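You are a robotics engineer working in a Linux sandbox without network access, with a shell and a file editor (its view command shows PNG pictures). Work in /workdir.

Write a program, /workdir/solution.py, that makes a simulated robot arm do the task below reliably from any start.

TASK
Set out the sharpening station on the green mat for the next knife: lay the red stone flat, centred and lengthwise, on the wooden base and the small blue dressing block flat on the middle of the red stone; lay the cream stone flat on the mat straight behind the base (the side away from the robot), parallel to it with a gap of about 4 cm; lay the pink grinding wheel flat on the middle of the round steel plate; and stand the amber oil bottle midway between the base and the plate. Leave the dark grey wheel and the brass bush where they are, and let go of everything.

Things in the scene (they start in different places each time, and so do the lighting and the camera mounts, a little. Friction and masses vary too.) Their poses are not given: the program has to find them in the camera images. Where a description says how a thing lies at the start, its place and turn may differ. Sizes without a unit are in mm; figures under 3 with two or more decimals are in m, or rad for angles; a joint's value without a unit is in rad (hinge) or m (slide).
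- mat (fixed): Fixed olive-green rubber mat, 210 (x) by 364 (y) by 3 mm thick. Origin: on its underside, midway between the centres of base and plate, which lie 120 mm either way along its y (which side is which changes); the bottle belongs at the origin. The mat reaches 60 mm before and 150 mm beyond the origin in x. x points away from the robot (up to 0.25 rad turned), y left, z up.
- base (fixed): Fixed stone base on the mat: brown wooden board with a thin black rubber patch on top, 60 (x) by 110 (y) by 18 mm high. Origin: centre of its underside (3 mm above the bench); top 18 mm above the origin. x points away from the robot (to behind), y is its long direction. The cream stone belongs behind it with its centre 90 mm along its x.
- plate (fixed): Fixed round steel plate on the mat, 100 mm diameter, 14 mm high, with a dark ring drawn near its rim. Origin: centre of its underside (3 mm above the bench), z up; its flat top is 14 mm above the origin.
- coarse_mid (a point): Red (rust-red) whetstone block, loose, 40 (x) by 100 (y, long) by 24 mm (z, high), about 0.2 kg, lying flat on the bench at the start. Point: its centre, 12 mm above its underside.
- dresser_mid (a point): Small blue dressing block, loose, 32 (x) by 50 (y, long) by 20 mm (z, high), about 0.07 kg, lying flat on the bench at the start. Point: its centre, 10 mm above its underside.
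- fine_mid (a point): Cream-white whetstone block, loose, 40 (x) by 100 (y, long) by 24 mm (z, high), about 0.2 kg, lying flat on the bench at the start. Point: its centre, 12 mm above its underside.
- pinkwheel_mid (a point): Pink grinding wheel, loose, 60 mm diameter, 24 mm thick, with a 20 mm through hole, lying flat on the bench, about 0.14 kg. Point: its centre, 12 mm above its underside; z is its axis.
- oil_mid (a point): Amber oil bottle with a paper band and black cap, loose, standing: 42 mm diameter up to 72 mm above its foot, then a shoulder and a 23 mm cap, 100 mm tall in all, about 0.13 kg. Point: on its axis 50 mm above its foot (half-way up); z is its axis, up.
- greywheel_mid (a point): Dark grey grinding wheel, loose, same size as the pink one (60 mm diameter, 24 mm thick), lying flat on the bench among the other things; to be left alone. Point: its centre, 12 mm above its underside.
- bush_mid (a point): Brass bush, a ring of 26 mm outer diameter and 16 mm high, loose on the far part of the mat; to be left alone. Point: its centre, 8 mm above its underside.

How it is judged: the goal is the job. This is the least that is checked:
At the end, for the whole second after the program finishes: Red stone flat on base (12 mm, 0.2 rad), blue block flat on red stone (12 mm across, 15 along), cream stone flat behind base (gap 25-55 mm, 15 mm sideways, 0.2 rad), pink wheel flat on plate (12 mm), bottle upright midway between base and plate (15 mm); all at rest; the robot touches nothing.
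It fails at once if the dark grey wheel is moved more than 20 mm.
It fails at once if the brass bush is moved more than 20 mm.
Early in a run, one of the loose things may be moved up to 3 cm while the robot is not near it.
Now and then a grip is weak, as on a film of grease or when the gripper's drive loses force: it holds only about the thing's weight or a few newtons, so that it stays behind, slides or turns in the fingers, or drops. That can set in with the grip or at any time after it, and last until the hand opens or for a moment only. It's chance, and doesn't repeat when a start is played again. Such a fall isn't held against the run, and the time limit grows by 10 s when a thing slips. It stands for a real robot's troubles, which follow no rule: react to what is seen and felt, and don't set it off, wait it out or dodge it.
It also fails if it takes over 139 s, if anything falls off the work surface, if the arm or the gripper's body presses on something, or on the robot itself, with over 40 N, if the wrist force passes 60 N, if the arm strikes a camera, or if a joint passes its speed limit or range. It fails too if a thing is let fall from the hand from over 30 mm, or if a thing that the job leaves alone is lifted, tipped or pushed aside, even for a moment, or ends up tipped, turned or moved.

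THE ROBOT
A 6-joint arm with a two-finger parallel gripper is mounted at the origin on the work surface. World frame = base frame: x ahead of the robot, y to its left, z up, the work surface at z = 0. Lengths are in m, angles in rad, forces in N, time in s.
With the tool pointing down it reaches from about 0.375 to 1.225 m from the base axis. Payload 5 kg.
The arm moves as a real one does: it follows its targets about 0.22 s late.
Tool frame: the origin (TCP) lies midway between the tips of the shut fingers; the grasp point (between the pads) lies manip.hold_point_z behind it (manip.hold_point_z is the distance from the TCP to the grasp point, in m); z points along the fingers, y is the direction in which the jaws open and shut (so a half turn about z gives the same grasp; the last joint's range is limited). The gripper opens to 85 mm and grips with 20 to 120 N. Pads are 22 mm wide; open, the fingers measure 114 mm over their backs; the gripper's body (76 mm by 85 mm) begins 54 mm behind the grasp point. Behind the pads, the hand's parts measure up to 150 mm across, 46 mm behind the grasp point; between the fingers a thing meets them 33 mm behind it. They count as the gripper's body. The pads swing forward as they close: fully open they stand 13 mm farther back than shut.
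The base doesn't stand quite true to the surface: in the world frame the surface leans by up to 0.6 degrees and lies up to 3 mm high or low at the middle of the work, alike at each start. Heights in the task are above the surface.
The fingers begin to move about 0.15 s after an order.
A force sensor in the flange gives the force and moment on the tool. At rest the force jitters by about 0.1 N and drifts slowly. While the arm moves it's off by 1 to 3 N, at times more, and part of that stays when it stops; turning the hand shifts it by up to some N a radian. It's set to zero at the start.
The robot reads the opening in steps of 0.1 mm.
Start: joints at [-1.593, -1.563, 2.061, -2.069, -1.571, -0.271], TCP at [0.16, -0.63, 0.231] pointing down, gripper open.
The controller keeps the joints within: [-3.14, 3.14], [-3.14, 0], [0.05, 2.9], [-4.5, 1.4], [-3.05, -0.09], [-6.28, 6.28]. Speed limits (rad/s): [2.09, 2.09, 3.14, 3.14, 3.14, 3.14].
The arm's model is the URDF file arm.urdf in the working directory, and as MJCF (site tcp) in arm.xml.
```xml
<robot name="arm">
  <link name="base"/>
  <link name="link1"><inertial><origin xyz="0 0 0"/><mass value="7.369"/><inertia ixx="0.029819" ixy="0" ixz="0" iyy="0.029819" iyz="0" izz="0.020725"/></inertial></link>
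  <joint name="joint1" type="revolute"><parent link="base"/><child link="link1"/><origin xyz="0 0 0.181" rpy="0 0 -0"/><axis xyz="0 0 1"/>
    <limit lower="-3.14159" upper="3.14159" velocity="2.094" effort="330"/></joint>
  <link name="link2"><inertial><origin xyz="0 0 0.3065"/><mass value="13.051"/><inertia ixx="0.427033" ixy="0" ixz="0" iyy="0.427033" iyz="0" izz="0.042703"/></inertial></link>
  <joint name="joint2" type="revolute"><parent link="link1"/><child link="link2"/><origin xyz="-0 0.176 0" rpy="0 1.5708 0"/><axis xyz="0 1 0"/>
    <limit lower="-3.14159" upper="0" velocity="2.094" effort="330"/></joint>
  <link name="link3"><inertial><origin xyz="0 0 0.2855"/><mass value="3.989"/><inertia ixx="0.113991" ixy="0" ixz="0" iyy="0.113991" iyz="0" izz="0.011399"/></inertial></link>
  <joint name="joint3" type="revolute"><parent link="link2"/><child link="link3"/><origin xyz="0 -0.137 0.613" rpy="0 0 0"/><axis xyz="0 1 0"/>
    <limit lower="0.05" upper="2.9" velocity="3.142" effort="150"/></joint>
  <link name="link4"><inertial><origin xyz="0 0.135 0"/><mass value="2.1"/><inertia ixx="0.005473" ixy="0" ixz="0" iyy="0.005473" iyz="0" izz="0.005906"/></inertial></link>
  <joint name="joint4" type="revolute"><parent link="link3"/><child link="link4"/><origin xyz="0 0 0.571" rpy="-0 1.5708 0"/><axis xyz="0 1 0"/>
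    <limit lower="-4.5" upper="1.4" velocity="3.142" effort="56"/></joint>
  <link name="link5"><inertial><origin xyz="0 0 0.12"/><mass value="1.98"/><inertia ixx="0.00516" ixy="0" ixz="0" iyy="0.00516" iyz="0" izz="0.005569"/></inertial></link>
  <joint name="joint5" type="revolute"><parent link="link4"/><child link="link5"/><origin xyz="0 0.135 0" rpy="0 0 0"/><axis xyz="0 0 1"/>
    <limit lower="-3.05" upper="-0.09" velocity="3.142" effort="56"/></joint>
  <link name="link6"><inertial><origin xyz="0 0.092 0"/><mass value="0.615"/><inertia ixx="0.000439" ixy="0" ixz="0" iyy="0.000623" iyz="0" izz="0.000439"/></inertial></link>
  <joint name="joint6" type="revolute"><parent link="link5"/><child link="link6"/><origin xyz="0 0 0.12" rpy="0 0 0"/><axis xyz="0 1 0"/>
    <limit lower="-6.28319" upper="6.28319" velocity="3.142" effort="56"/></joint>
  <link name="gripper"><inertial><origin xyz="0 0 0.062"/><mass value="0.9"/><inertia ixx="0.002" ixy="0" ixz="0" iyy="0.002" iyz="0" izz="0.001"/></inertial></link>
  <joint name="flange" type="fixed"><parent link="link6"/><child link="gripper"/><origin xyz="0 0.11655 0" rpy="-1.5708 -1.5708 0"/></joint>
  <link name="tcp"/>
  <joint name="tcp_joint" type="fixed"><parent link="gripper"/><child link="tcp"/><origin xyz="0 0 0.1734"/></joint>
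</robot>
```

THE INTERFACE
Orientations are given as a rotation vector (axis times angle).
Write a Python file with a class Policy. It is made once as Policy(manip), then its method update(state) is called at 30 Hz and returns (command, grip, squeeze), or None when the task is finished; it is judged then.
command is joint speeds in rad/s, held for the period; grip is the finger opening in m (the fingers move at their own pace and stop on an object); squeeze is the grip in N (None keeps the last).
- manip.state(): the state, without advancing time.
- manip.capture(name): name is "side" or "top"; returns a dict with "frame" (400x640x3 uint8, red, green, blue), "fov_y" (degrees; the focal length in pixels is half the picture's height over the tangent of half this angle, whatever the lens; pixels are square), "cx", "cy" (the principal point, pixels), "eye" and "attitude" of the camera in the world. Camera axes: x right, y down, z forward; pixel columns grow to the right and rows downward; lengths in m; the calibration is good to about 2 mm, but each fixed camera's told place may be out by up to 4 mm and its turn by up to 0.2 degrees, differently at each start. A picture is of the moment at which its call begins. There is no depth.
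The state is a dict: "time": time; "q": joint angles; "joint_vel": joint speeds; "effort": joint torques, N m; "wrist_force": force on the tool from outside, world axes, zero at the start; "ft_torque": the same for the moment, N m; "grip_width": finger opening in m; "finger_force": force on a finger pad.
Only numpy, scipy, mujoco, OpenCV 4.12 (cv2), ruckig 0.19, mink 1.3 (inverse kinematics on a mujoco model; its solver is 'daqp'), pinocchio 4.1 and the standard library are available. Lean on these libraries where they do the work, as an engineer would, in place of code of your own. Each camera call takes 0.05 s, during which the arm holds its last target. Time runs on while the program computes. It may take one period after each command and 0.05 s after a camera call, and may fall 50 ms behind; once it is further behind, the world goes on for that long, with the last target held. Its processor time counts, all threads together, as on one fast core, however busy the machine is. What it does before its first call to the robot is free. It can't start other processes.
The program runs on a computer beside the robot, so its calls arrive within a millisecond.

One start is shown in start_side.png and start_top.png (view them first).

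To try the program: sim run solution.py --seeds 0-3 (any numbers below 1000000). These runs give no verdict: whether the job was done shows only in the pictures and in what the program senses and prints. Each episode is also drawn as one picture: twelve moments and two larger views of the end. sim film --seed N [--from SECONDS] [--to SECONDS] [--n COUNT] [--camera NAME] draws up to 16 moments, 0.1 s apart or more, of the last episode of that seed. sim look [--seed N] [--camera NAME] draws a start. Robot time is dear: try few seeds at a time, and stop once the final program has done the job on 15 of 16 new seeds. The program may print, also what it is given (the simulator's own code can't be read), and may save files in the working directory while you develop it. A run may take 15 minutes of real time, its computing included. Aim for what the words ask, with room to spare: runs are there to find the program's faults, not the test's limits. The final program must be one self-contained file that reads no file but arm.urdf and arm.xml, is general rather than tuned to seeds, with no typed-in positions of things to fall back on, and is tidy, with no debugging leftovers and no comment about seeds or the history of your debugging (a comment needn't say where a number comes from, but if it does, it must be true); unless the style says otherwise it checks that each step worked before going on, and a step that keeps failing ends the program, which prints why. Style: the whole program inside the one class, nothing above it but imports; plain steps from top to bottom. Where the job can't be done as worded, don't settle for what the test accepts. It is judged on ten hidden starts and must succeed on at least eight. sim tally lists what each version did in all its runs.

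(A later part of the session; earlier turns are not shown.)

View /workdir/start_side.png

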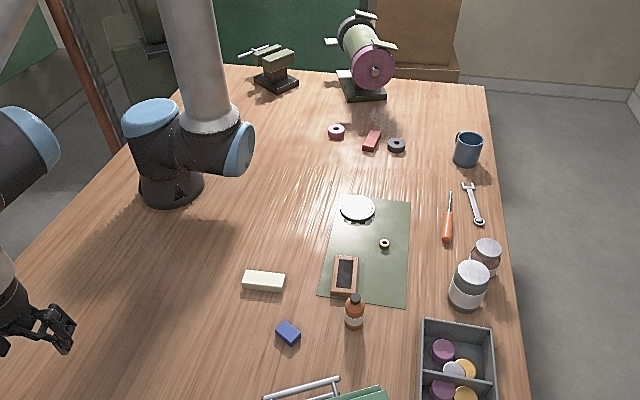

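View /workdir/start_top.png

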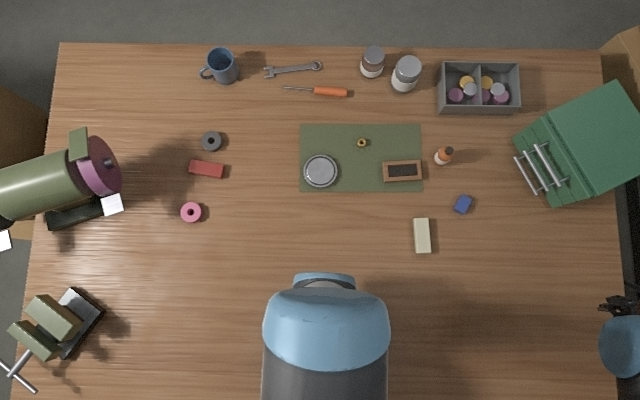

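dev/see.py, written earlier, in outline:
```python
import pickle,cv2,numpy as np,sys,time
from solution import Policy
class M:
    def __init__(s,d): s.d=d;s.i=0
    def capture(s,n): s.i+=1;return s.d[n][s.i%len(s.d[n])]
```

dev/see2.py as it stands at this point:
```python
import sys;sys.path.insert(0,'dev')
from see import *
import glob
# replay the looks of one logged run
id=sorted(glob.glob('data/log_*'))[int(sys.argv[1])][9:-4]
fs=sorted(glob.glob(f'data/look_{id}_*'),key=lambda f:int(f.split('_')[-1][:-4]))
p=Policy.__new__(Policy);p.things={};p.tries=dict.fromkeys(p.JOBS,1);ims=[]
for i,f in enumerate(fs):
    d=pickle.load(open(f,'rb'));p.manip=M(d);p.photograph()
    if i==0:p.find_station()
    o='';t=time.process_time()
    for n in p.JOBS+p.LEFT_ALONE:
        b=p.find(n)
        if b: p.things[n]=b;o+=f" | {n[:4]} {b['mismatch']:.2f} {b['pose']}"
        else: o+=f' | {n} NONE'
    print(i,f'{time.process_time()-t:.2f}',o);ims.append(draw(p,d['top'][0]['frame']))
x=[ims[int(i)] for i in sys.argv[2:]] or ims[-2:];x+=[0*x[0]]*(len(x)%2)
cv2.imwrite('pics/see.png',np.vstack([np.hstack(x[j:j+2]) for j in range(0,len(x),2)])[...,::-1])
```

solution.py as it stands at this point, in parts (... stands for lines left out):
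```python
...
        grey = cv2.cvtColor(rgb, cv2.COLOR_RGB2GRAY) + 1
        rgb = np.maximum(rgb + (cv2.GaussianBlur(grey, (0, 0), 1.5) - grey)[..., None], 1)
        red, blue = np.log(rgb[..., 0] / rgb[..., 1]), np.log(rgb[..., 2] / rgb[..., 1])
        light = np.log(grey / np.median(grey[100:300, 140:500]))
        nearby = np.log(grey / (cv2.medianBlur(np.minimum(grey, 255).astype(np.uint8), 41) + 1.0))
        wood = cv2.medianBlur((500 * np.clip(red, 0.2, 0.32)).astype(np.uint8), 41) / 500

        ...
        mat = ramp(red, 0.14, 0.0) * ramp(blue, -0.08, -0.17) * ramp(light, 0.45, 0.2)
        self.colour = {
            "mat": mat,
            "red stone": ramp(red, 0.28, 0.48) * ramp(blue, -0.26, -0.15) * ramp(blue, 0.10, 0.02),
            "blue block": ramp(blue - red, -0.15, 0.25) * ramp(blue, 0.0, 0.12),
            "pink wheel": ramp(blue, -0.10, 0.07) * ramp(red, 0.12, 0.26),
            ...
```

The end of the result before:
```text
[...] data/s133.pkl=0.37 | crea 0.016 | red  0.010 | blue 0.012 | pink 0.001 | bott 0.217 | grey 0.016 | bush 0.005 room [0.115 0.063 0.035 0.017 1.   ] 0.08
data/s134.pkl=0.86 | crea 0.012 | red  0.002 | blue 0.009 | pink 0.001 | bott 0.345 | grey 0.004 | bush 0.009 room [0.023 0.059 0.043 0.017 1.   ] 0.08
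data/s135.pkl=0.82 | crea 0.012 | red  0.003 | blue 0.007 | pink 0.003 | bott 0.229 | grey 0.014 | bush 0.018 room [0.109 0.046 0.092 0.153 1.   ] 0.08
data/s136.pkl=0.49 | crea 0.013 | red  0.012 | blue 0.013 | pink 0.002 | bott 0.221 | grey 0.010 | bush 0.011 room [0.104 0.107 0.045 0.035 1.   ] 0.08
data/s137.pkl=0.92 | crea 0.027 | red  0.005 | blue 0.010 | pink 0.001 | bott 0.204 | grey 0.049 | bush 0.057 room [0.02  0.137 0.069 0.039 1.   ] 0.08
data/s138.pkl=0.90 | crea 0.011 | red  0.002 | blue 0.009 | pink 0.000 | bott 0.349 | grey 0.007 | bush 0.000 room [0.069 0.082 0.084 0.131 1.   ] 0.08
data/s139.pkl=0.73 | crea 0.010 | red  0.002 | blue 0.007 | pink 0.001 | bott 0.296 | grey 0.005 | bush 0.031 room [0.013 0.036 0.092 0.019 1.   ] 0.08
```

```bash
cd /workdir; export OMP_NUM_THREADS=1 OPENBLAS_NUM_THREADS=1; python dev/see.py data/s{124,125,132,107,114,137}.pkl >/dev/null; python - <<'E'
import sys;sys.path.insert(0,'dev')
from see import *
for s in (124,125,132,107):
    d=pickle.load(open(f'data/s{s}.pkl','rb'));p=Policy.__new__(Policy);p.manip=M(d);p.things={};p.tries=dict.fromkeys(p.JOBS,0);p.photograph();p.find_station()
    for n in ('red stone','pink wheel','blue block','cream stone'):
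        t=p.find(n);u,v=p.project(p.top_camera,np.array([[0.018,0,.024]]),t['pose'],0)[0].astype(int);c=d['top'][0]['frame'][v-1:v+2,u-1:u+2].mean((0,1));print(s,n,np.log(c[[0,2]]/c[1]),end=' ')
    print()
E
```

View /workdir/pics/see0.png

```text
124 red stone [ 0.437 -0.043] 124 pink wheel [0.453 0.181] 124 blue block [-0.122  0.312] 124 cream stone [ 0.028 -0.123] 
125 red stone [ 0.446 -0.047] 125 pink wheel [0.443 0.163] 125 blue block [-0.076  0.312] 125 cream stone [ 0.035 -0.124] 
132 red stone [ 0.405 -0.043] 132 pink wheel [0.419 0.155] 132 blue block [-0.174  0.383] 132 cream stone [ 0.044 -0.126] 
107 red stone [ 0.415 -0.036] 107 pink wheel [0.399 0.164] 107 blue block [-0.186  0.382] 107 cream stone [ 0.017 -0.118]
```

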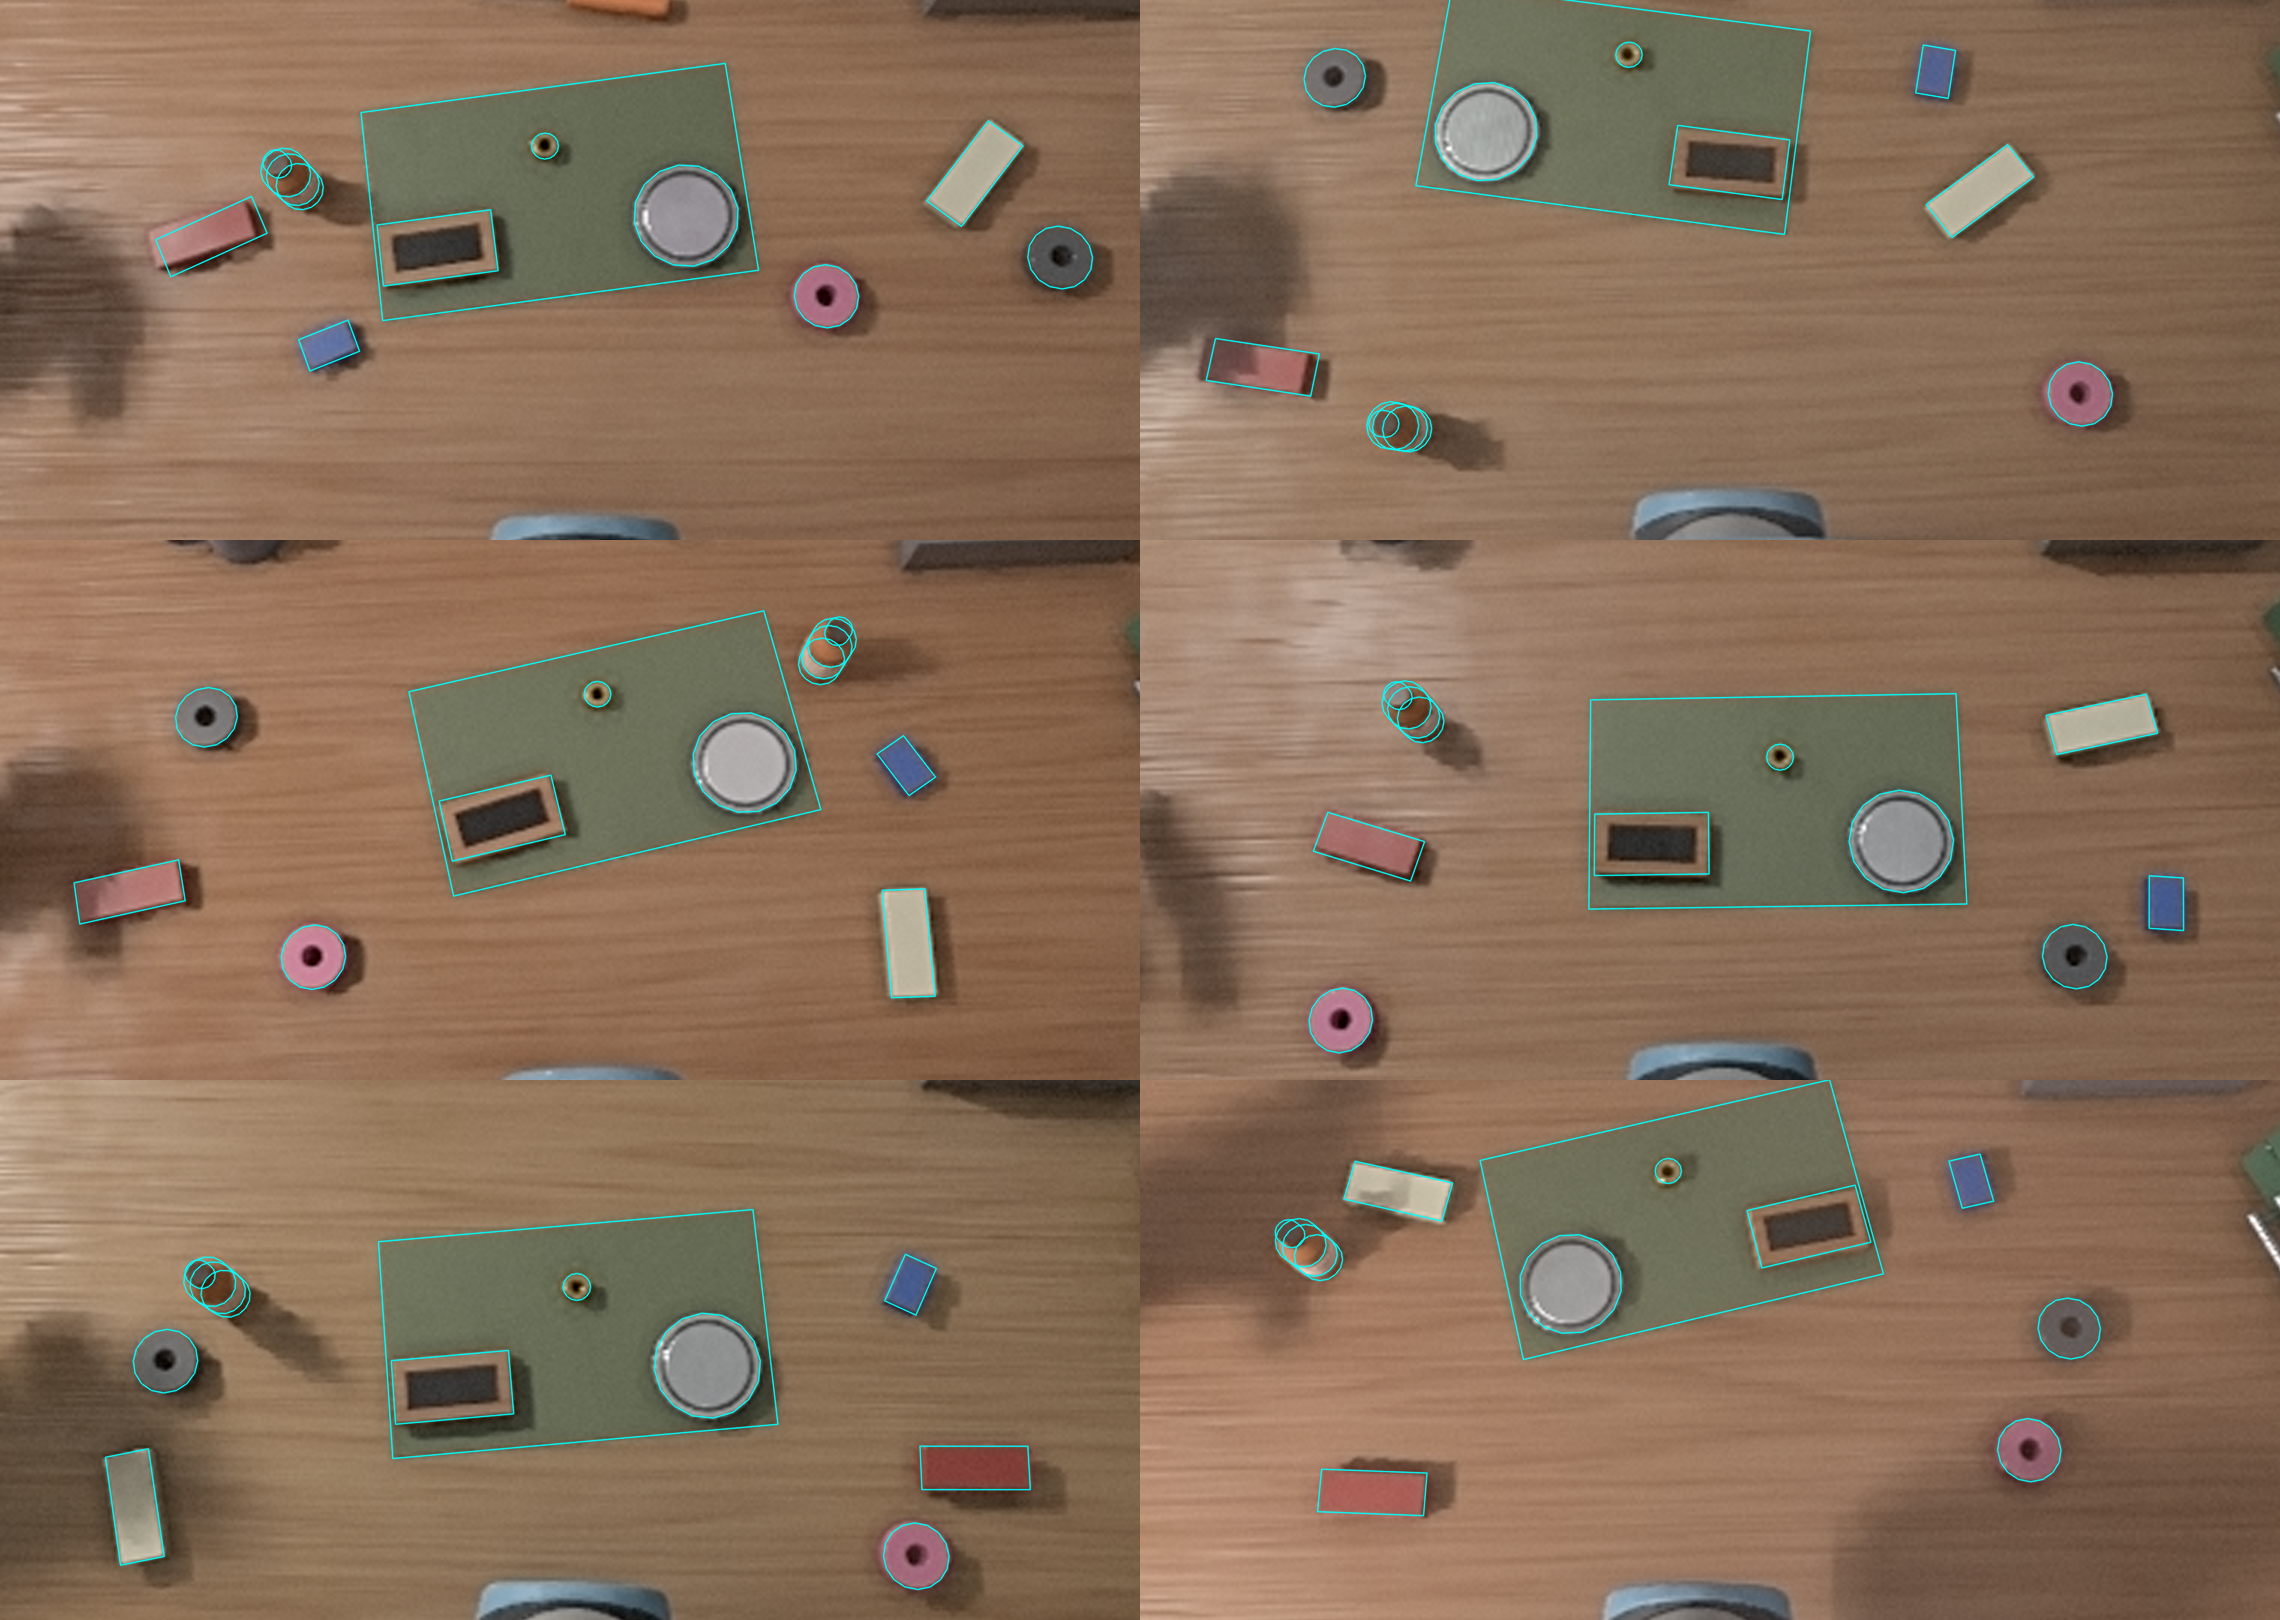

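```bash
cd /workdir; python - <<'E'
s=open('solution.py').read()
def rep(a,b):
    global s
    assert s.count(a)==1,a
    s=s.replace(a,b)
rep('''"red stone": ramp(red, 0.28, 0.48) * ramp(blue, -0.26, -0.15) * ramp(blue, 0.10, 0.02),''','''"red stone": ramp(rosy, 0.08, 0.28) * ramp(red, 0.12, 0.24) * ramp(blue, 0.07, 0.01),''')
rep('''        light = np.log(grey / np.median(grey[100:300, 140:500]))
''','''        bench = np.s_[100:300, 140:500]
        rosy = red + blue - np.median((red + blue)[bench])
        light = np.log(grey / np.median(grey[bench]))
''')
open('solution.py','w').write(s)
E
export OMP_NUM_THREADS=1 OPENBLAS_NUM_THREADS=1; python dev/see.py data/s{124,125,132,107,114,137}.pkl data/s{0..15}.pkl data/s1{0..3}{0..9}.pkl | sed 's/ t[0-9.]*//g' | awk '{print $1,$7}' | sort -k2 -r | head -5; python dev/see2.py -2 | cut -c1-150; cat solution.py
```

View /workdir/pics/see0.png

```text
data/s126.pkl=0.94 0.041
data/s11.pkl=0.49 0.027
data/s12.pkl=0.85 0.026
data/s114.pkl=0.97 0.026
data/s114.pkl=0.90 0.026
0 0.16  | crea 0.01 [ 0.61   0.337 -0.335] | red  0.01 [ 0.48  -0.292 -1.769] | blue 0.01 [ 0.356  0.38  -2.599] | pink 0.00 [ 0.457  0.277 -1.544] | 
1 0.21  | crea 0.01 [ 0.61   0.337 -0.335] | red  0.01 [ 0.48  -0.292 -1.768] | blue 0.01 [ 0.356  0.38  -2.583] | pink 0.00 [ 0.457  0.277 -1.544] | 
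2 0.72  | crea 0.01 [ 0.61   0.337 -0.336] | red  0.01 [ 0.48  -0.292 -1.767] | blue 0.13 [ 0.355  0.384 -2.553] | pink 0.00 [ 0.456  0.277 -1.544] | 
3 0.66  | crea 0.01 [ 0.61   0.337 -0.337] | red  0.01 [ 0.48  -0.292 -1.767] | blue 0.20 [ 0.388  0.004 -3.144] | pink 0.00 [ 0.457  0.277 -1.544] | 
4 0.69  | crea 0.01 [ 0.61   0.337 -0.334] | red  0.01 [ 0.48  -0.292 -1.765] | blue 0.18 [ 0.391  0.005 -3.114] | pink 0.00 [ 0.456  0.277 -1.544] | 
5 0.67  | crea 0.01 [ 0.61   0.337 -0.334] | red  0.01 [ 0.48  -0.292 -1.764] | blue 0.19 [ 0.391  0.005 -3.112] | pink 0.00 [ 0.456  0.277 -1.544] | 
6 0.61  | crea 0.01 [ 0.61   0.337 -0.335] | red  0.01 [ 0.48  -0.292 -1.763] | blue 0.19 [ 0.389  0.005 -3.114] | pink 0.00 [ 0.456  0.277 -1.544] | 
from itertools import product

import cv2
import mink
import mujoco
import numpy as np
import ruckig
from scipy.optimize import least_squares
from scipy.spatial.transform import Rotation


class Policy:
    """Sets out the sharpening station: look, move one thing, look again, until all five are in place.

    Lengths are in m. A hand pose is (x, y, height of the TCP above the bench, yaw, tilt); the jaws
    close square to the yaw. A thing's pose is (x, y, yaw of its length), as the top camera sees it.
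    Steps that take time are generators, which yield one command for each control period.
    """

    PERIOD = 1 / 30
    TIME_LIMIT = 139.0
    SPEED_LIMITS = np.array([2.09, 2.09, 3.14, 3.14, 3.14, 3.14])
    UP = np.array([0, 0, 1.0, 0, 0])
    TRAVEL_HEIGHT = 0.14  # the empty hand clears the standing bottle
    CARRY_GAP = 0.026  # enough for a thing that stays behind to show in the finger opening
    FEEL_SPEED = 0.009  # contact is stiff and the arm lags, so it is only ever met this slowly
    FIRM, GENTLE, WEAK = 45.0, 20.0, 12.0  # grip forces
    MOST_TRIES = 5

    # Length, width and height.
    SIZE = {
        "cream stone": (0.100, 0.040, 0.024),
        "red stone": (0.100, 0.040, 0.024),
        "blue block": (0.050, 0.032, 0.020),
        "pink wheel": (0.060, 0.060, 0.024),
        "bottle": (0.042, 0.042, 0.100),
        "grey wheel": (0.060, 0.060, 0.024),
        "bush": (0.026, 0.026, 0.016),
        "mat": (0.364, 0.210, 0.003),
        "base": (0.110, 0.060, 0.018),
        "plate": (0.100, 0.100, 0.014),
    }
    ROUND = ("pink wheel", "bottle", "grey wheel", "bush", "plate")
    JOBS = ("cream stone", "red stone", "blue block", "pink wheel", "bottle")
    LEFT_ALONE = ("grey wheel", "bush")

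    def __init__(self, manip):
        self.manip = manip
        self.arm = mink.Configuration(mujoco.MjModel.from_xml_path("arm.xml"))
        self.reach = mink.FrameTask("tcp", "site", position_cost=1.0, orientation_cost=1.0)
        self.state = manip.state()
        self.joints = np.array(self.state["q"])  # the targets that the commands have added up to
        self.arm.update(self.joints)
        tcp = self.arm.get_transform_frame_to_world("tcp", "site")
        (x, y, z), axes = tcp.translation(), tcp.rotation().as_matrix()
        self.hand = np.array([x, y, z - self.bench_z(x, y), np.arctan2(axes[1, 0], axes[0, 0]), 0])
        self.roll = 0.0
        self.opening, self.squeeze = 0.085, self.GENTLE
        self.held_width = None
        self.deadline = self.TIME_LIMIT
        self.things = {}
        self.tries = dict.fromkeys(self.JOBS, 0)
        self.felt_flat = set()  # things that last touched down at the height they should
        self.camera_offset = np.zeros(2)  # add to what the camera sees to get the arm's (x, y)
        self.offset_rows, self.offset_values = [0.3 * np.eye(2)], [np.zeros(2)]
        self.steps = self.run()

    def update(self, state):
        self.state = state
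        try:
            return next(self.steps, None)
        except RuntimeError as reason:
            print(f"Stopped at {state['time']:.1f} s: {reason}")
            return None

    def report(self, text):
        print(f"{self.state['time']:5.1f} s  {text}")

    # ------------------------------------------------------------------ the job

    def run(self):
        self.photograph()
        self.find_station()
        yield from self.look()

        while waiting := self.jobs_left():
            if self.time_left() < 14:
                raise RuntimeError(f"no time is left for: {', '.join(waiting)}")
            name = self.choose(waiting)
            self.tries[name] += 1
            if self.tries[name] > self.MOST_TRIES:
                raise RuntimeError(f"the {name} is not in place after {self.MOST_TRIES} tries")

            self.felt_flat.discard(name)
            seen, moved = self.things[name]["pose"], None
            if self.things[name]["fallen"]:
                yield from self.stand_bottle_up()
            else:
                moved = yield from self.put_in_place(name)
            yield from self.park()
            yield from self.look()
            if moved:
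                self.learn_camera_offset(seen, *moved, self.things[name]["pose"])

        for name in self.JOBS:
            miss, turned = self.error(name)
            self.report(f"{name} in place: off by {1000 * miss:.1f} mm and {turned:.2f} rad")

    def jobs_left(self):
        """The things that are out of place and then, if there is time to spare, the near misses."""
        waiting = [name for name in self.JOBS if not self.in_place(name, 0.009, 0.14)]
        if self.time_left() - 17 * len(waiting) > 40:
            waiting += [name for name in self.JOBS
                        if name not in waiting and self.tries[name] < 3 and not self.in_place(name, 0.005, 0.07)]
        return waiting

    def time_left(self):
        return self.deadline - self.state["time"]

    def in_place(self, name, most_miss, most_turned):
        thing = self.things[name]
        miss, turned = self.error(name)
        looks_flat = name == "bottle" or thing["mismatch"] < 0.08
        rests_well = not thing["fallen"] and (name in self.felt_flat or looks_flat)
        return rests_well and miss < most_miss and turned < most_turned

    def error(self, name):
        """How far a thing is from where it belongs, and by how much it is turned."""
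        pose, goal = self.things[name]["pose"], self.goal(name)[0]
        turned = 0 if name in self.ROUND else abs(self.wrap(pose[2] - goal[2]))
        return np.linalg.norm(pose[:2] - goal[:2]), turned

    def goal(self, name):
        """The pose a thing belongs in and the height of what it rests on there."""
        if name == "blue block":
            return self.things["red stone"]["pose"], self.top("red stone")
        return self.goals[name]

    def choose(self, waiting):
        """The first thing that the hand has room around, or else the one with the most room."""
        ready = [name for name in waiting if name != "blue block" or "red stone" not in waiting]
        ready = [name for name in ready if not self.goal_is_taken(name, waiting)] or ready
        return max(ready, key=lambda name: min(self.plan_grasp(name)["room"], 0.008))

    def goal_is_taken(self, name, waiting):
        """Whether another waiting thing has fallen where this one belongs."""
        pose = self.goal(name)[0]
        area = self.grid(self.SIZE[name][0], 0.085) @ self.turn(pose[2]).T + pose[:2]
        return any(self.distance(other, area).min() < 0 for other in waiting
                   if other != name and self.error(other)[0] > 0.015)

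    def learn_camera_offset(self, seen_before, picked, placed, seen_after):
        """The jaws centre a thing across them and keep its place along them, so where it is seen
        before and after a move tells how far the camera is out."""
        along = np.outer(self.turn(placed[3])[:, 0], self.turn(picked[3])[:, 0])
        rows = np.eye(2) - along
        values = placed[:2] - seen_after[:2] + along @ (seen_before[:2] - picked[:2])
        if np.linalg.norm(values - rows @ self.camera_offset) < (0.012 if len(self.offset_rows) < 3 else 0.005):
            self.offset_rows.append(rows)
            self.offset_values.append(values)
            self.camera_offset = np.linalg.lstsq(
                np.vstack(self.offset_rows), np.concatenate(self.offset_values), rcond=None)[0]

    # ------------------------------------------------------------------ handling one thing

    def put_in_place(self, name):
        """One try at a thing. If it goes smoothly, returns the hand poses that took it and left it."""
        grasp = self.plan_grasp(name)
        yield from self.hover(name, grasp)
        smooth = not self.follow_moved_things(name)
        if not smooth:
            grasp = self.plan_grasp(name)
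            yield from self.hover(name, grasp)
        if not (yield from self.reach_down(name, grasp)):
            return None

        for _ in range(3):
            picked = self.hand.copy()
            yield from self.close_fingers()
            self.held_width = width = self.state["grip_width"]
            if abs(width - grasp["width"]) > 0.005:
                self.report(f"the grip on the {name} is {1000 * width:.0f} mm wide, which is wrong")
                yield from self.open_fingers(grasp["opening"])
                if name not in self.ROUND and abs(width - self.SIZE[name][2]) < 0.003:
                    yield from self.lay_block_flat(name)
                return None
            if self.state["finger_force"] < self.WEAK:
                self.report(f"the grip on the {name} is weak")
                outcome = "grip again"
            else:
                outcome = yield from self.carry(name, grasp)
            placed = self.hand.copy()
            yield from self.open_fingers(min(grasp["opening"], width + 0.021))
            if outcome != "grip again":
                return (picked, placed) if smooth and outcome == "placed" else None
            smooth = False
            yield from self.open_fingers(grasp["opening"])
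            yield from self.feel_down(self.grasp_height_here(name, grasp), 4.0)
        return None

    def hover(self, name, grasp):
        if grasp["room"] < 0:
            raise RuntimeError(f"there is no room for the fingers around the {name}")
        self.opening = grasp["opening"]
        pose = grasp["pose"] + np.r_[self.camera_offset, 0, 0, 0]
        yield from self.swing(self.at_height(pose, self.TRAVEL_HEIGHT))

    def reach_down(self, name, grasp):
        """Lowers the open fingers around a thing, feeling the way where they could land on it."""
        depth = grasp["pose"][2]
        brink = min(self.top(name), depth + 0.035) - self.pad_rise(self.opening)
        if self.tries[name] == 1:
            first, last = brink + 0.003, max(brink - 0.005, depth)
        else:  # after a fall it may lie askew, or on its edge
            first, last = brink + 0.018, depth
        bumped = yield from self.move(self.at_height(self.hand, first), 0.25)
        bumped = bumped or (yield from self.feel_down(last, 4.0))
        bumped = bumped or (yield from self.move(self.at_height(self.hand, depth), 0.04, limit=6.0))
        if bumped:
            self.report(f"the fingers met something on the way to the {name}")
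        return not bumped

    def close_fingers(self):
        """The pads swing forward as they tighten, so the hand gives way upwards."""
        yield from self.settle()
        self.opening, self.squeeze = 0.0, self.GENTLE
        yield from self.wait_for_fingers()
        self.hand, self.squeeze = self.hand + 0.0008 * self.UP, self.FIRM
        yield from self.wait(0.3)

    def open_fingers(self, opening):
        self.opening = min(max(opening, self.state["grip_width"] + 0.014), 0.085)
        yield from self.wait_for_fingers()

    def carry(self, name, grasp):
        """Takes the held thing to its place and sets it down.

        Returns "placed", "grip again" (it was set down short of its place) or "look again".
        """
        def failing_grip():
            if abs(self.state["grip_width"] - self.held_width) > 0.0025:
                return "a slip"
            if self.state["finger_force"] < self.WEAK and self.clear_below(name, grasp):
                return "a weak grip"
            return None

        route = self.plan_route(name, grasp)
        trouble = yield from self.follow([self.hand, route[0]], 0.12, 1.0, np.inf, failing_grip)
        if not trouble:
            yield from self.settle(0.003)
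            speed = 0.14 if name == "bottle" else 0.22
            trouble = yield from self.follow(route, speed, 0.5, 12.0, failing_grip)
        if trouble:
            self.report(f"{trouble} while carrying the {name}")
            yield from self.wait(0.3)

        # The thing may hang lower than it did, so the whole last stretch is felt.
        height = self.grasp_height_here(name, grasp)
        if self.hand[2] > height + self.CARRY_GAP + 0.002 and trouble in (None, "a weak grip"):
            yield from self.move(self.at_height(self.hand, height + self.CARRY_GAP), 0.08, limit=8.0)
        touched = yield from self.feel_down(height - 0.002, 6.0, holding=True)

        if self.state["grip_width"] < 0.005:
            self.report(f"the {name} has slipped from the hand")
            self.deadline += 10
            return "look again"
        slid = self.hand[2] - height
        if slid > 0.002:
            self.report(f"the {name} touched down {1000 * slid:.0f} mm early")
        if trouble == "a weak grip" and slid < 0.008:
            return "grip again"
        if trouble or slid > 0.002 or not touched:
            return "look again"
        self.felt_flat.add(name)
        return "placed"

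    def grasp_height_here(self, name, grasp):
        return self.level_under(name, self.hand[:2] - self.camera_offset) + grasp["height"]

    def clear_below(self, name, grasp):
        """Whether the held thing could be put down and let go right where it is."""
        pose = self.at_height(self.hand, 0.004 + grasp["height"]) - np.r_[self.camera_offset, 0, 0, 0]
        area = self.load_outline(name, grasp) @ self.turn(pose[3]).T + pose[:2]
        others = [other for other in self.things if other not in (name, "mat")]
        return (self.room(name, pose, grasp["opening"]) > 0.005
                and all(self.distance(other, area).min() > 0.005 for other in others))

    def lay_block_flat(self, name):
        """For a block on its edge between the open fingers: takes it by its top to a free spot,
        leans it on the bench well past its tipping point, and draws the fingers out."""
        _, height, thickness = self.SIZE[name]
        yield from self.move(self.at_height(self.hand, self.things[name]["level"] + height - 0.010), 0.1)
< truncated lines 305-610 >
...  corners = np.vstack([points for points, _ in self.model(other)])
            outline = cv2.convexHull(self.project(camera, corners, thing["pose"], thing["level"]).astype(np.int32))
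            left, upper, wide, high = np.add(cv2.boundingRect(outline), (-2, -2, 4, 4))
            if min(left, upper, now.shape[1] - left - wide, now.shape[0] - upper - high) < reach:
                continue
            mask = np.zeros(now.shape, np.uint8)
            cv2.fillConvexPoly(mask, outline, (1, 1, 1))
            cv2.polylines(mask, [outline], True, (1, 1, 1), 4)
            patch = np.s_[upper:upper + high, left:left + wide]
            around = np.s_[upper - reach:upper + high + reach, left - reach:left + wide + reach]
            scores = cv2.matchTemplate(now[around], before[patch], cv2.TM_CCOEFF_NORMED, mask=mask[patch])
            _, best, _, peak = cv2.minMaxLoc(cv2.resize(scores, None, fx=3, fy=3, interpolation=cv2.INTER_CUBIC))
            step = (np.array(peak) - 1) / 3 - reach
            middle, height = np.array([left + wide / 2, upper + high / 2]), thing["level"] + thing["size"][2] / 2
            shift = self.unproject(camera, middle + step, height) - self.unproject(camera, middle, height)
            if best > max(0.6, scores[reach, reach] + 0.1) and 0.006 < np.linalg.norm(shift) < 0.04:
                self.report(f"the {other} has been moved by {1000 * np.linalg.norm(shift):.0f} mm")
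                thing["pose"] = thing["pose"] + np.append(shift, 0)
                moved = True
        return moved

    def photograph(self):
        """Takes a top picture and turns it into one map (0 to 1) for each colour."""
        shots = [self.manip.capture("top") for _ in range(2)]
        self.top_camera = self.camera(shots[0])

        # Colour ratios hardly change with the light or in shadow. The camera blurs colour but not
        # brightness, so the brightness is blurred to match before the ratios are taken.
        rgb = np.mean([s["frame"] for s in shots], axis=0, dtype=np.float32)
        grey = cv2.cvtColor(rgb, cv2.COLOR_RGB2GRAY) + 1
        rgb = np.maximum(rgb + (cv2.GaussianBlur(grey, (0, 0), 1.5) - grey)[..., None], 1)
        red, blue = np.log(rgb[..., 0] / rgb[..., 1]), np.log(rgb[..., 2] / rgb[..., 1])
        bench = np.s_[100:300, 140:500]
        rosy = red + blue - np.median((red + blue)[bench])
        light = np.log(grey / np.median(grey[bench]))
        nearby = np.log(grey / (cv2.medianBlur(np.minimum(grey, 255).astype(np.uint8), 41) + 1.0))
        wood = cv2.medianBlur((500 * np.clip(red, 0.2, 0.32)).astype(np.uint8), 41) / 500

        def ramp(value, none, full):
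            return np.clip((value - none) / (full - none), 0, 1)

        mat = ramp(red, 0.14, 0.0) * ramp(blue, -0.08, -0.17) * ramp(light, 0.45, 0.2)
        self.colour = {
            "mat": mat,
            "red stone": ramp(rosy, 0.08, 0.28) * ramp(red, 0.12, 0.24) * ramp(blue, 0.07, 0.01),
            "blue block": ramp(blue - red, -0.15, 0.25) * ramp(blue, 0.0, 0.12),
            "pink wheel": ramp(blue, -0.10, 0.07) * ramp(red, 0.12, 0.26),
            "cream stone": (ramp(red, 0.14, 0.07) * ramp(np.maximum(light, nearby), -0.10, 0.15)
                            * ramp(blue, -0.23, -0.17) * ramp(blue, -0.03, -0.08)),
            "grey wheel": (ramp(red, 0.20, 0.07) * ramp(np.minimum(light, nearby), 0.35, 0.15)
                           * ramp(blue, -0.20, -0.07) * ramp(blue, 0.20, 0.10)),
            "bush": ramp(red, 0.02, 0.12),
            "amber": ramp(red - wood, 0.02, 0.11) * ramp(blue, -0.16, -0.26),
            "colourless": ramp(red - wood, -0.01, -0.08) * ramp(blue, -0.25, -0.19) * (1 - mat),
        }

    def find_station(self):
        """Finds the mat with its base and plate, and from them where each thing belongs."""
        fits = []
        for guess in self.blobs(self.colour["mat"], self.SIZE["mat"]):
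            guess[2] %= np.pi
            for side in (1, -1):
                parts = [(self.rims("mat")[1], "mat")]
                for fixture, along in (("base", 0.12 * side), ("plate", -0.12 * side)):
                    parts.append((np.vstack(self.rims(fixture)) + (along, 0.045, 0.003), ""))
                fits.append((*self.fit(parts, guess, 0, True), side))
        if not fits or min(f[1] for f in fits) > 0.15:
            raise RuntimeError("the mat is not in sight")
        pose, _, side = min(fits, key=lambda f: f[1])

        def spot(along, behind):
            return pose + np.append(self.turn(pose[2]) @ (along, 0.045 - behind), 0)

        base, plate = spot(0.12 * side, 0), spot(-0.12 * side, 0)
        for name, at, level in (("mat", pose, 0), ("base", base, 0.003), ("plate", plate, 0.003)):
            self.things[name] = dict(pose=at, level=level, size=self.SIZE[name])
        self.goals = {
            "cream stone": (spot(0.12 * side, 0.09), self.top("mat")),
            "red stone": (base, self.top("base")),
            "pink wheel": (plate, self.top("plate")),
            "bottle": (spot(0, 0), self.top("mat")),
        }

    def find(self, name):
        """The best match for a loose thing in the last picture, or None."""
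        size = self.SIZE[name]
        guesses = self.blobs(self.colour["amber" if name == "bottle" else name], size)
        if name in self.things:
            guesses = [self.things[name]["pose"]] + guesses
        if name == "red stone":
            guesses += self.blobs(cv2.blur(self.colour[name] + 2 * self.colour["blue block"], (5, 5)), size)[:1]
        if name in self.LEFT_ALONE:
            guesses = [g for g in guesses if (self.distance("mat", g[:2]) < 0) == (name == "bush")]
        best = self.match(name, self.model(name), size, guesses)
        best["fallen"] = False
        if name == "bottle" and best["mismatch"] > 0.45 and self.tries[name]:
            lying = self.find_lying_bottle(guesses)
            best = min(best, lying, key=lambda match: match["mismatch"])
        return best if best["mismatch"] < 0.7 else None

    def find_lying_bottle(self, amber_patches):
        """The bottle on its side; its yaw points from its foot to its cap."""
        _, width, height = self.SIZE["bottle"]
        parts = [(points[:, ::-1] + (-height / 2, 0, width / 2), colour) for points, colour in self.model("bottle")]
        guesses = []
        for patch, yaw in product(amber_patches, np.arange(8) * np.pi / 4):
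            pose = np.append(patch[:2] - 0.016 * self.turn(yaw)[:, 0], yaw)
            guesses.append((self.fit(parts, pose, 0.0, True, steps=1)[1], pose))
        guesses = [pose for _, pose in sorted(guesses, key=lambda guess: guess[0])[:4]]
        return dict(self.match("bottle", parts, (height, width, width), guesses), fallen=True)

    def match(self, name, parts, size, guesses):
        """Fits a model from each guess, at the height of what lies under it, and keeps the best."""
        hidden = cv2.dilate(self.colour["blue block"], np.ones((5, 5))) if name == "red stone" else None
        best = dict(mismatch=np.inf)
        for pose in guesses:
            for _ in range(2):
                level = self.level_under(name, pose[:2])
                pose, mismatch = self.fit(parts, pose, level, size[0] != size[1], hidden)
            if mismatch < best["mismatch"]:
                best = dict(pose=pose, level=level, size=size, mismatch=mismatch)
        return best

    def model(self, name):
        """A thing as convex parts to be painted in order, each with a colour (None: any)."""
        _, width, height = self.SIZE[name]
        if name == "bottle":
            sections = (("amber", (width, 0), (width, 0.018)),
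                        ("colourless", (width, 0.018), (width, 0.053)),
                        ("amber", (width, 0.053), (width, 0.072), (0.020, 0.086)),
                        ("colourless", (0.023, 0.087), (0.023, height)))
            return [(np.vstack([self.circle(*rim) for rim in rims]), colour) for colour, *rims in sections]
        bottom, top = self.rims(name)
        parts = [(np.vstack([bottom, top]), None), (top, name)]
        if name in self.ROUND:
            parts.append((self.circle(0.38 * width, height), None))
        return parts

    def blobs(self, colour, size):
        """Rough poses of the patches of a colour in the working area that best suit a size."""
        mask = cv2.morphologyEx((colour > 0.5).astype(np.uint8), cv2.MORPH_OPEN, np.ones((3, 3)))
        contours, _ = cv2.findContours(mask, cv2.RETR_LIST, cv2.CHAIN_APPROX_SIMPLE)
        found = []
        for contour in contours:
            if cv2.contourArea(contour) < 12:
                continue
            corners = cv2.boxPoints(cv2.minAreaRect(contour))
            box = np.array([self.unproject(self.top_camera, corner, min(size[2], 0.06)) for corner in corners])
            x, y = box.mean(axis=0)
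            short, long = sorted((box[1] - box[0], box[2] - box[1]), key=np.linalg.norm)
            if 0.2 < x < 0.78 and abs(y) < 0.56:
                odd = abs(np.linalg.norm(long) - size[0]) + abs(np.linalg.norm(short) - size[1])
                found.append((odd, x, y, np.arctan2(long[1], long[0])))
        return [np.array(blob[1:]) for blob in sorted(found)[:4]]

    def fit(self, parts, guess, level, turns, hidden=None, steps=20):
        """Moves a model until its picture matches the colour maps. Returns (pose, mismatch)."""
        def outline(points, pose):
            return self.project(self.top_camera, points, pose, level)

        whole = cv2.convexHull(outline(np.vstack([p for p, _ in parts]), guess).astype(np.int32))
        window = np.zeros(self.colour["mat"].shape, np.uint8)
        cv2.fillConvexPoly(window, whole, 1)
        cv2.polylines(window, [whole], True, 1, 9)
        rows, columns = np.nonzero(window)
        pixels = np.c_[columns, rows] + 0.5
        colours = sorted({colour for _, colour in parts if colour})
        seen = np.array([self.colour[colour][rows, columns] for colour in colours])
        weight = 1.0 if hidden is None else hidden[rows, columns] < 0.3

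        def residual(free):
            pose = np.append(free, guess[len(free):])
            least, most = np.zeros_like(seen), np.zeros_like(seen)
            for points, colour in parts:
                corners = outline(points, pose)
                corners = corners[cv2.convexHull(corners.astype(np.float32), returnPoints=False)[:, 0]]
                edges = np.roll(corners, -1, axis=0) - corners
                normals = edges[:, ::-1] * (1, -1) / np.linalg.norm(edges, axis=1)[:, None]
                outside = (pixels @ normals.T - (corners * normals).sum(axis=1)).max(axis=1)
                cover = np.clip(0.5 - outside / 3, 0, 1)
                paint = np.array([[float(c == colour)] for c in colours])
                least = least + cover * (paint - least)
                most = most + cover * ((1.0 if colour is None else paint) - most)
            return ((seen - np.clip(seen, least, most)) * weight).ravel()

        free = guess[:3 if turns else 2]
        result = least_squares(residual, free, x_scale=(0.003, 0.003, 0.06)[:len(free)], ftol=1e-3, max_nfev=steps)
        pose = np.append(result.x, guess[len(free):])
        if np.linalg.norm(pose[:2] - guess[:2]) > 0.025:
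            return guess, np.inf
        return pose, 2 * result.cost / cv2.contourArea(whole)

    @staticmethod
    def camera(shot):
        focal = shot["frame"].shape[0] / 2 / np.tan(np.radians(shot["fov_y"]) / 2)
        attitude = Rotation.from_rotvec(shot["attitude"]).as_matrix()
        return np.array(shot["eye"]), attitude, focal, np.array([shot["cx"], shot["cy"]])

    def project(self, camera, points, pose, level):
        """Pixels of a model's points when it rests at a pose on a level."""
        eye, attitude, focal, centre = camera
        xy = points[:, :2] @ self.turn(pose[2]).T + pose[:2]
        local = (np.c_[xy, points[:, 2] + level + self.bench_z(*pose[:2])] - eye) @ attitude
        return centre + focal * local[:, :2] / local[:, 2:]

    @staticmethod
    def unproject(camera, pixel, height):
        """The (x, y) at which a pixel's ray is at a height."""
        eye, attitude, focal, centre = camera
        ray = attitude @ np.append((pixel - centre) / focal, 1)
        return (eye + ray * (height - eye[2]) / ray[2])[:2]

    # ------------------------------------------------------------------ geometry

    def distance(self, name, points):
        """Signed distance of (x, y) points from a thing's footprint."""
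        thing = self.things[name]
        local = (points - thing["pose"][:2]) @ self.turn(thing["pose"][2])
        half = np.array(thing["size"][:2]) / 2
        if half[0] == half[1]:
            return np.linalg.norm(local, axis=-1) - half[0]
        beyond = np.abs(local) - half
        return np.linalg.norm(np.maximum(beyond, 0), axis=-1) + np.minimum(beyond.max(axis=-1), 0)

    def top(self, name):
        return self.things[name]["level"] + self.things[name]["size"][2]

    def level_under(self, name, point):
        """Height of what a thing centred on a point rests on."""
        bearers = ["mat", "base", "plate"] + (["red stone"] if name == "blue block" else [])
        return max([self.top(b) for b in bearers if b in self.things and self.distance(b, point) < 0], default=0.0)

    def rims(self, name):
        """Corners of the bottom and of the top of a block or disc."""
        length, width, height = self.SIZE[name]
        if name in self.ROUND:
            return [self.circle(width, z) for z in (0, height)]
        return [np.c_[self.grid(length, width, count=2), np.full(4, z)] for z in (0, height)]

    @staticmethod
    def circle(diameter, height):
        angles = np.linspace(0, 2 * np.pi, 16, endpoint=False)
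        return np.c_[diameter / 2 * np.cos(angles), diameter / 2 * np.sin(angles), np.full(16, height)]

    @staticmethod
    def grid(length, width, count=9):
        """Points spread over a rectangle about the origin."""
        shares = np.linspace(-0.5, 0.5, count)
        return np.stack(np.meshgrid(length * shares, width * shares), axis=-1).reshape(-1, 2)

    @staticmethod
    def turn(yaw):
        return np.array([[np.cos(yaw), -np.sin(yaw)], [np.sin(yaw), np.cos(yaw)]])

    @staticmethod
    def wrap(angle):
        """The smallest angle that is the same as this one but for half turns."""
        return (angle + np.pi / 2) % np.pi - np.pi / 2

    @staticmethod
    def at_height(pose, height):
        return np.r_[pose[:2], height, pose[3:]]

    @staticmethod
    def bench_z(x, y):
        """World z of the bench, which leans alike at each start (measured by touching it)."""
        return 0.0105 * (x - 0.535) + 0.0017 * y

    @staticmethod
    def pad_rise(opening):
        """How far behind the TCP the fingertips stand at an opening."""
        return np.interp(opening, (0.0, 0.040, 0.060, 0.085), (0.0, 0.0013, 0.0047, 0.0125))
```

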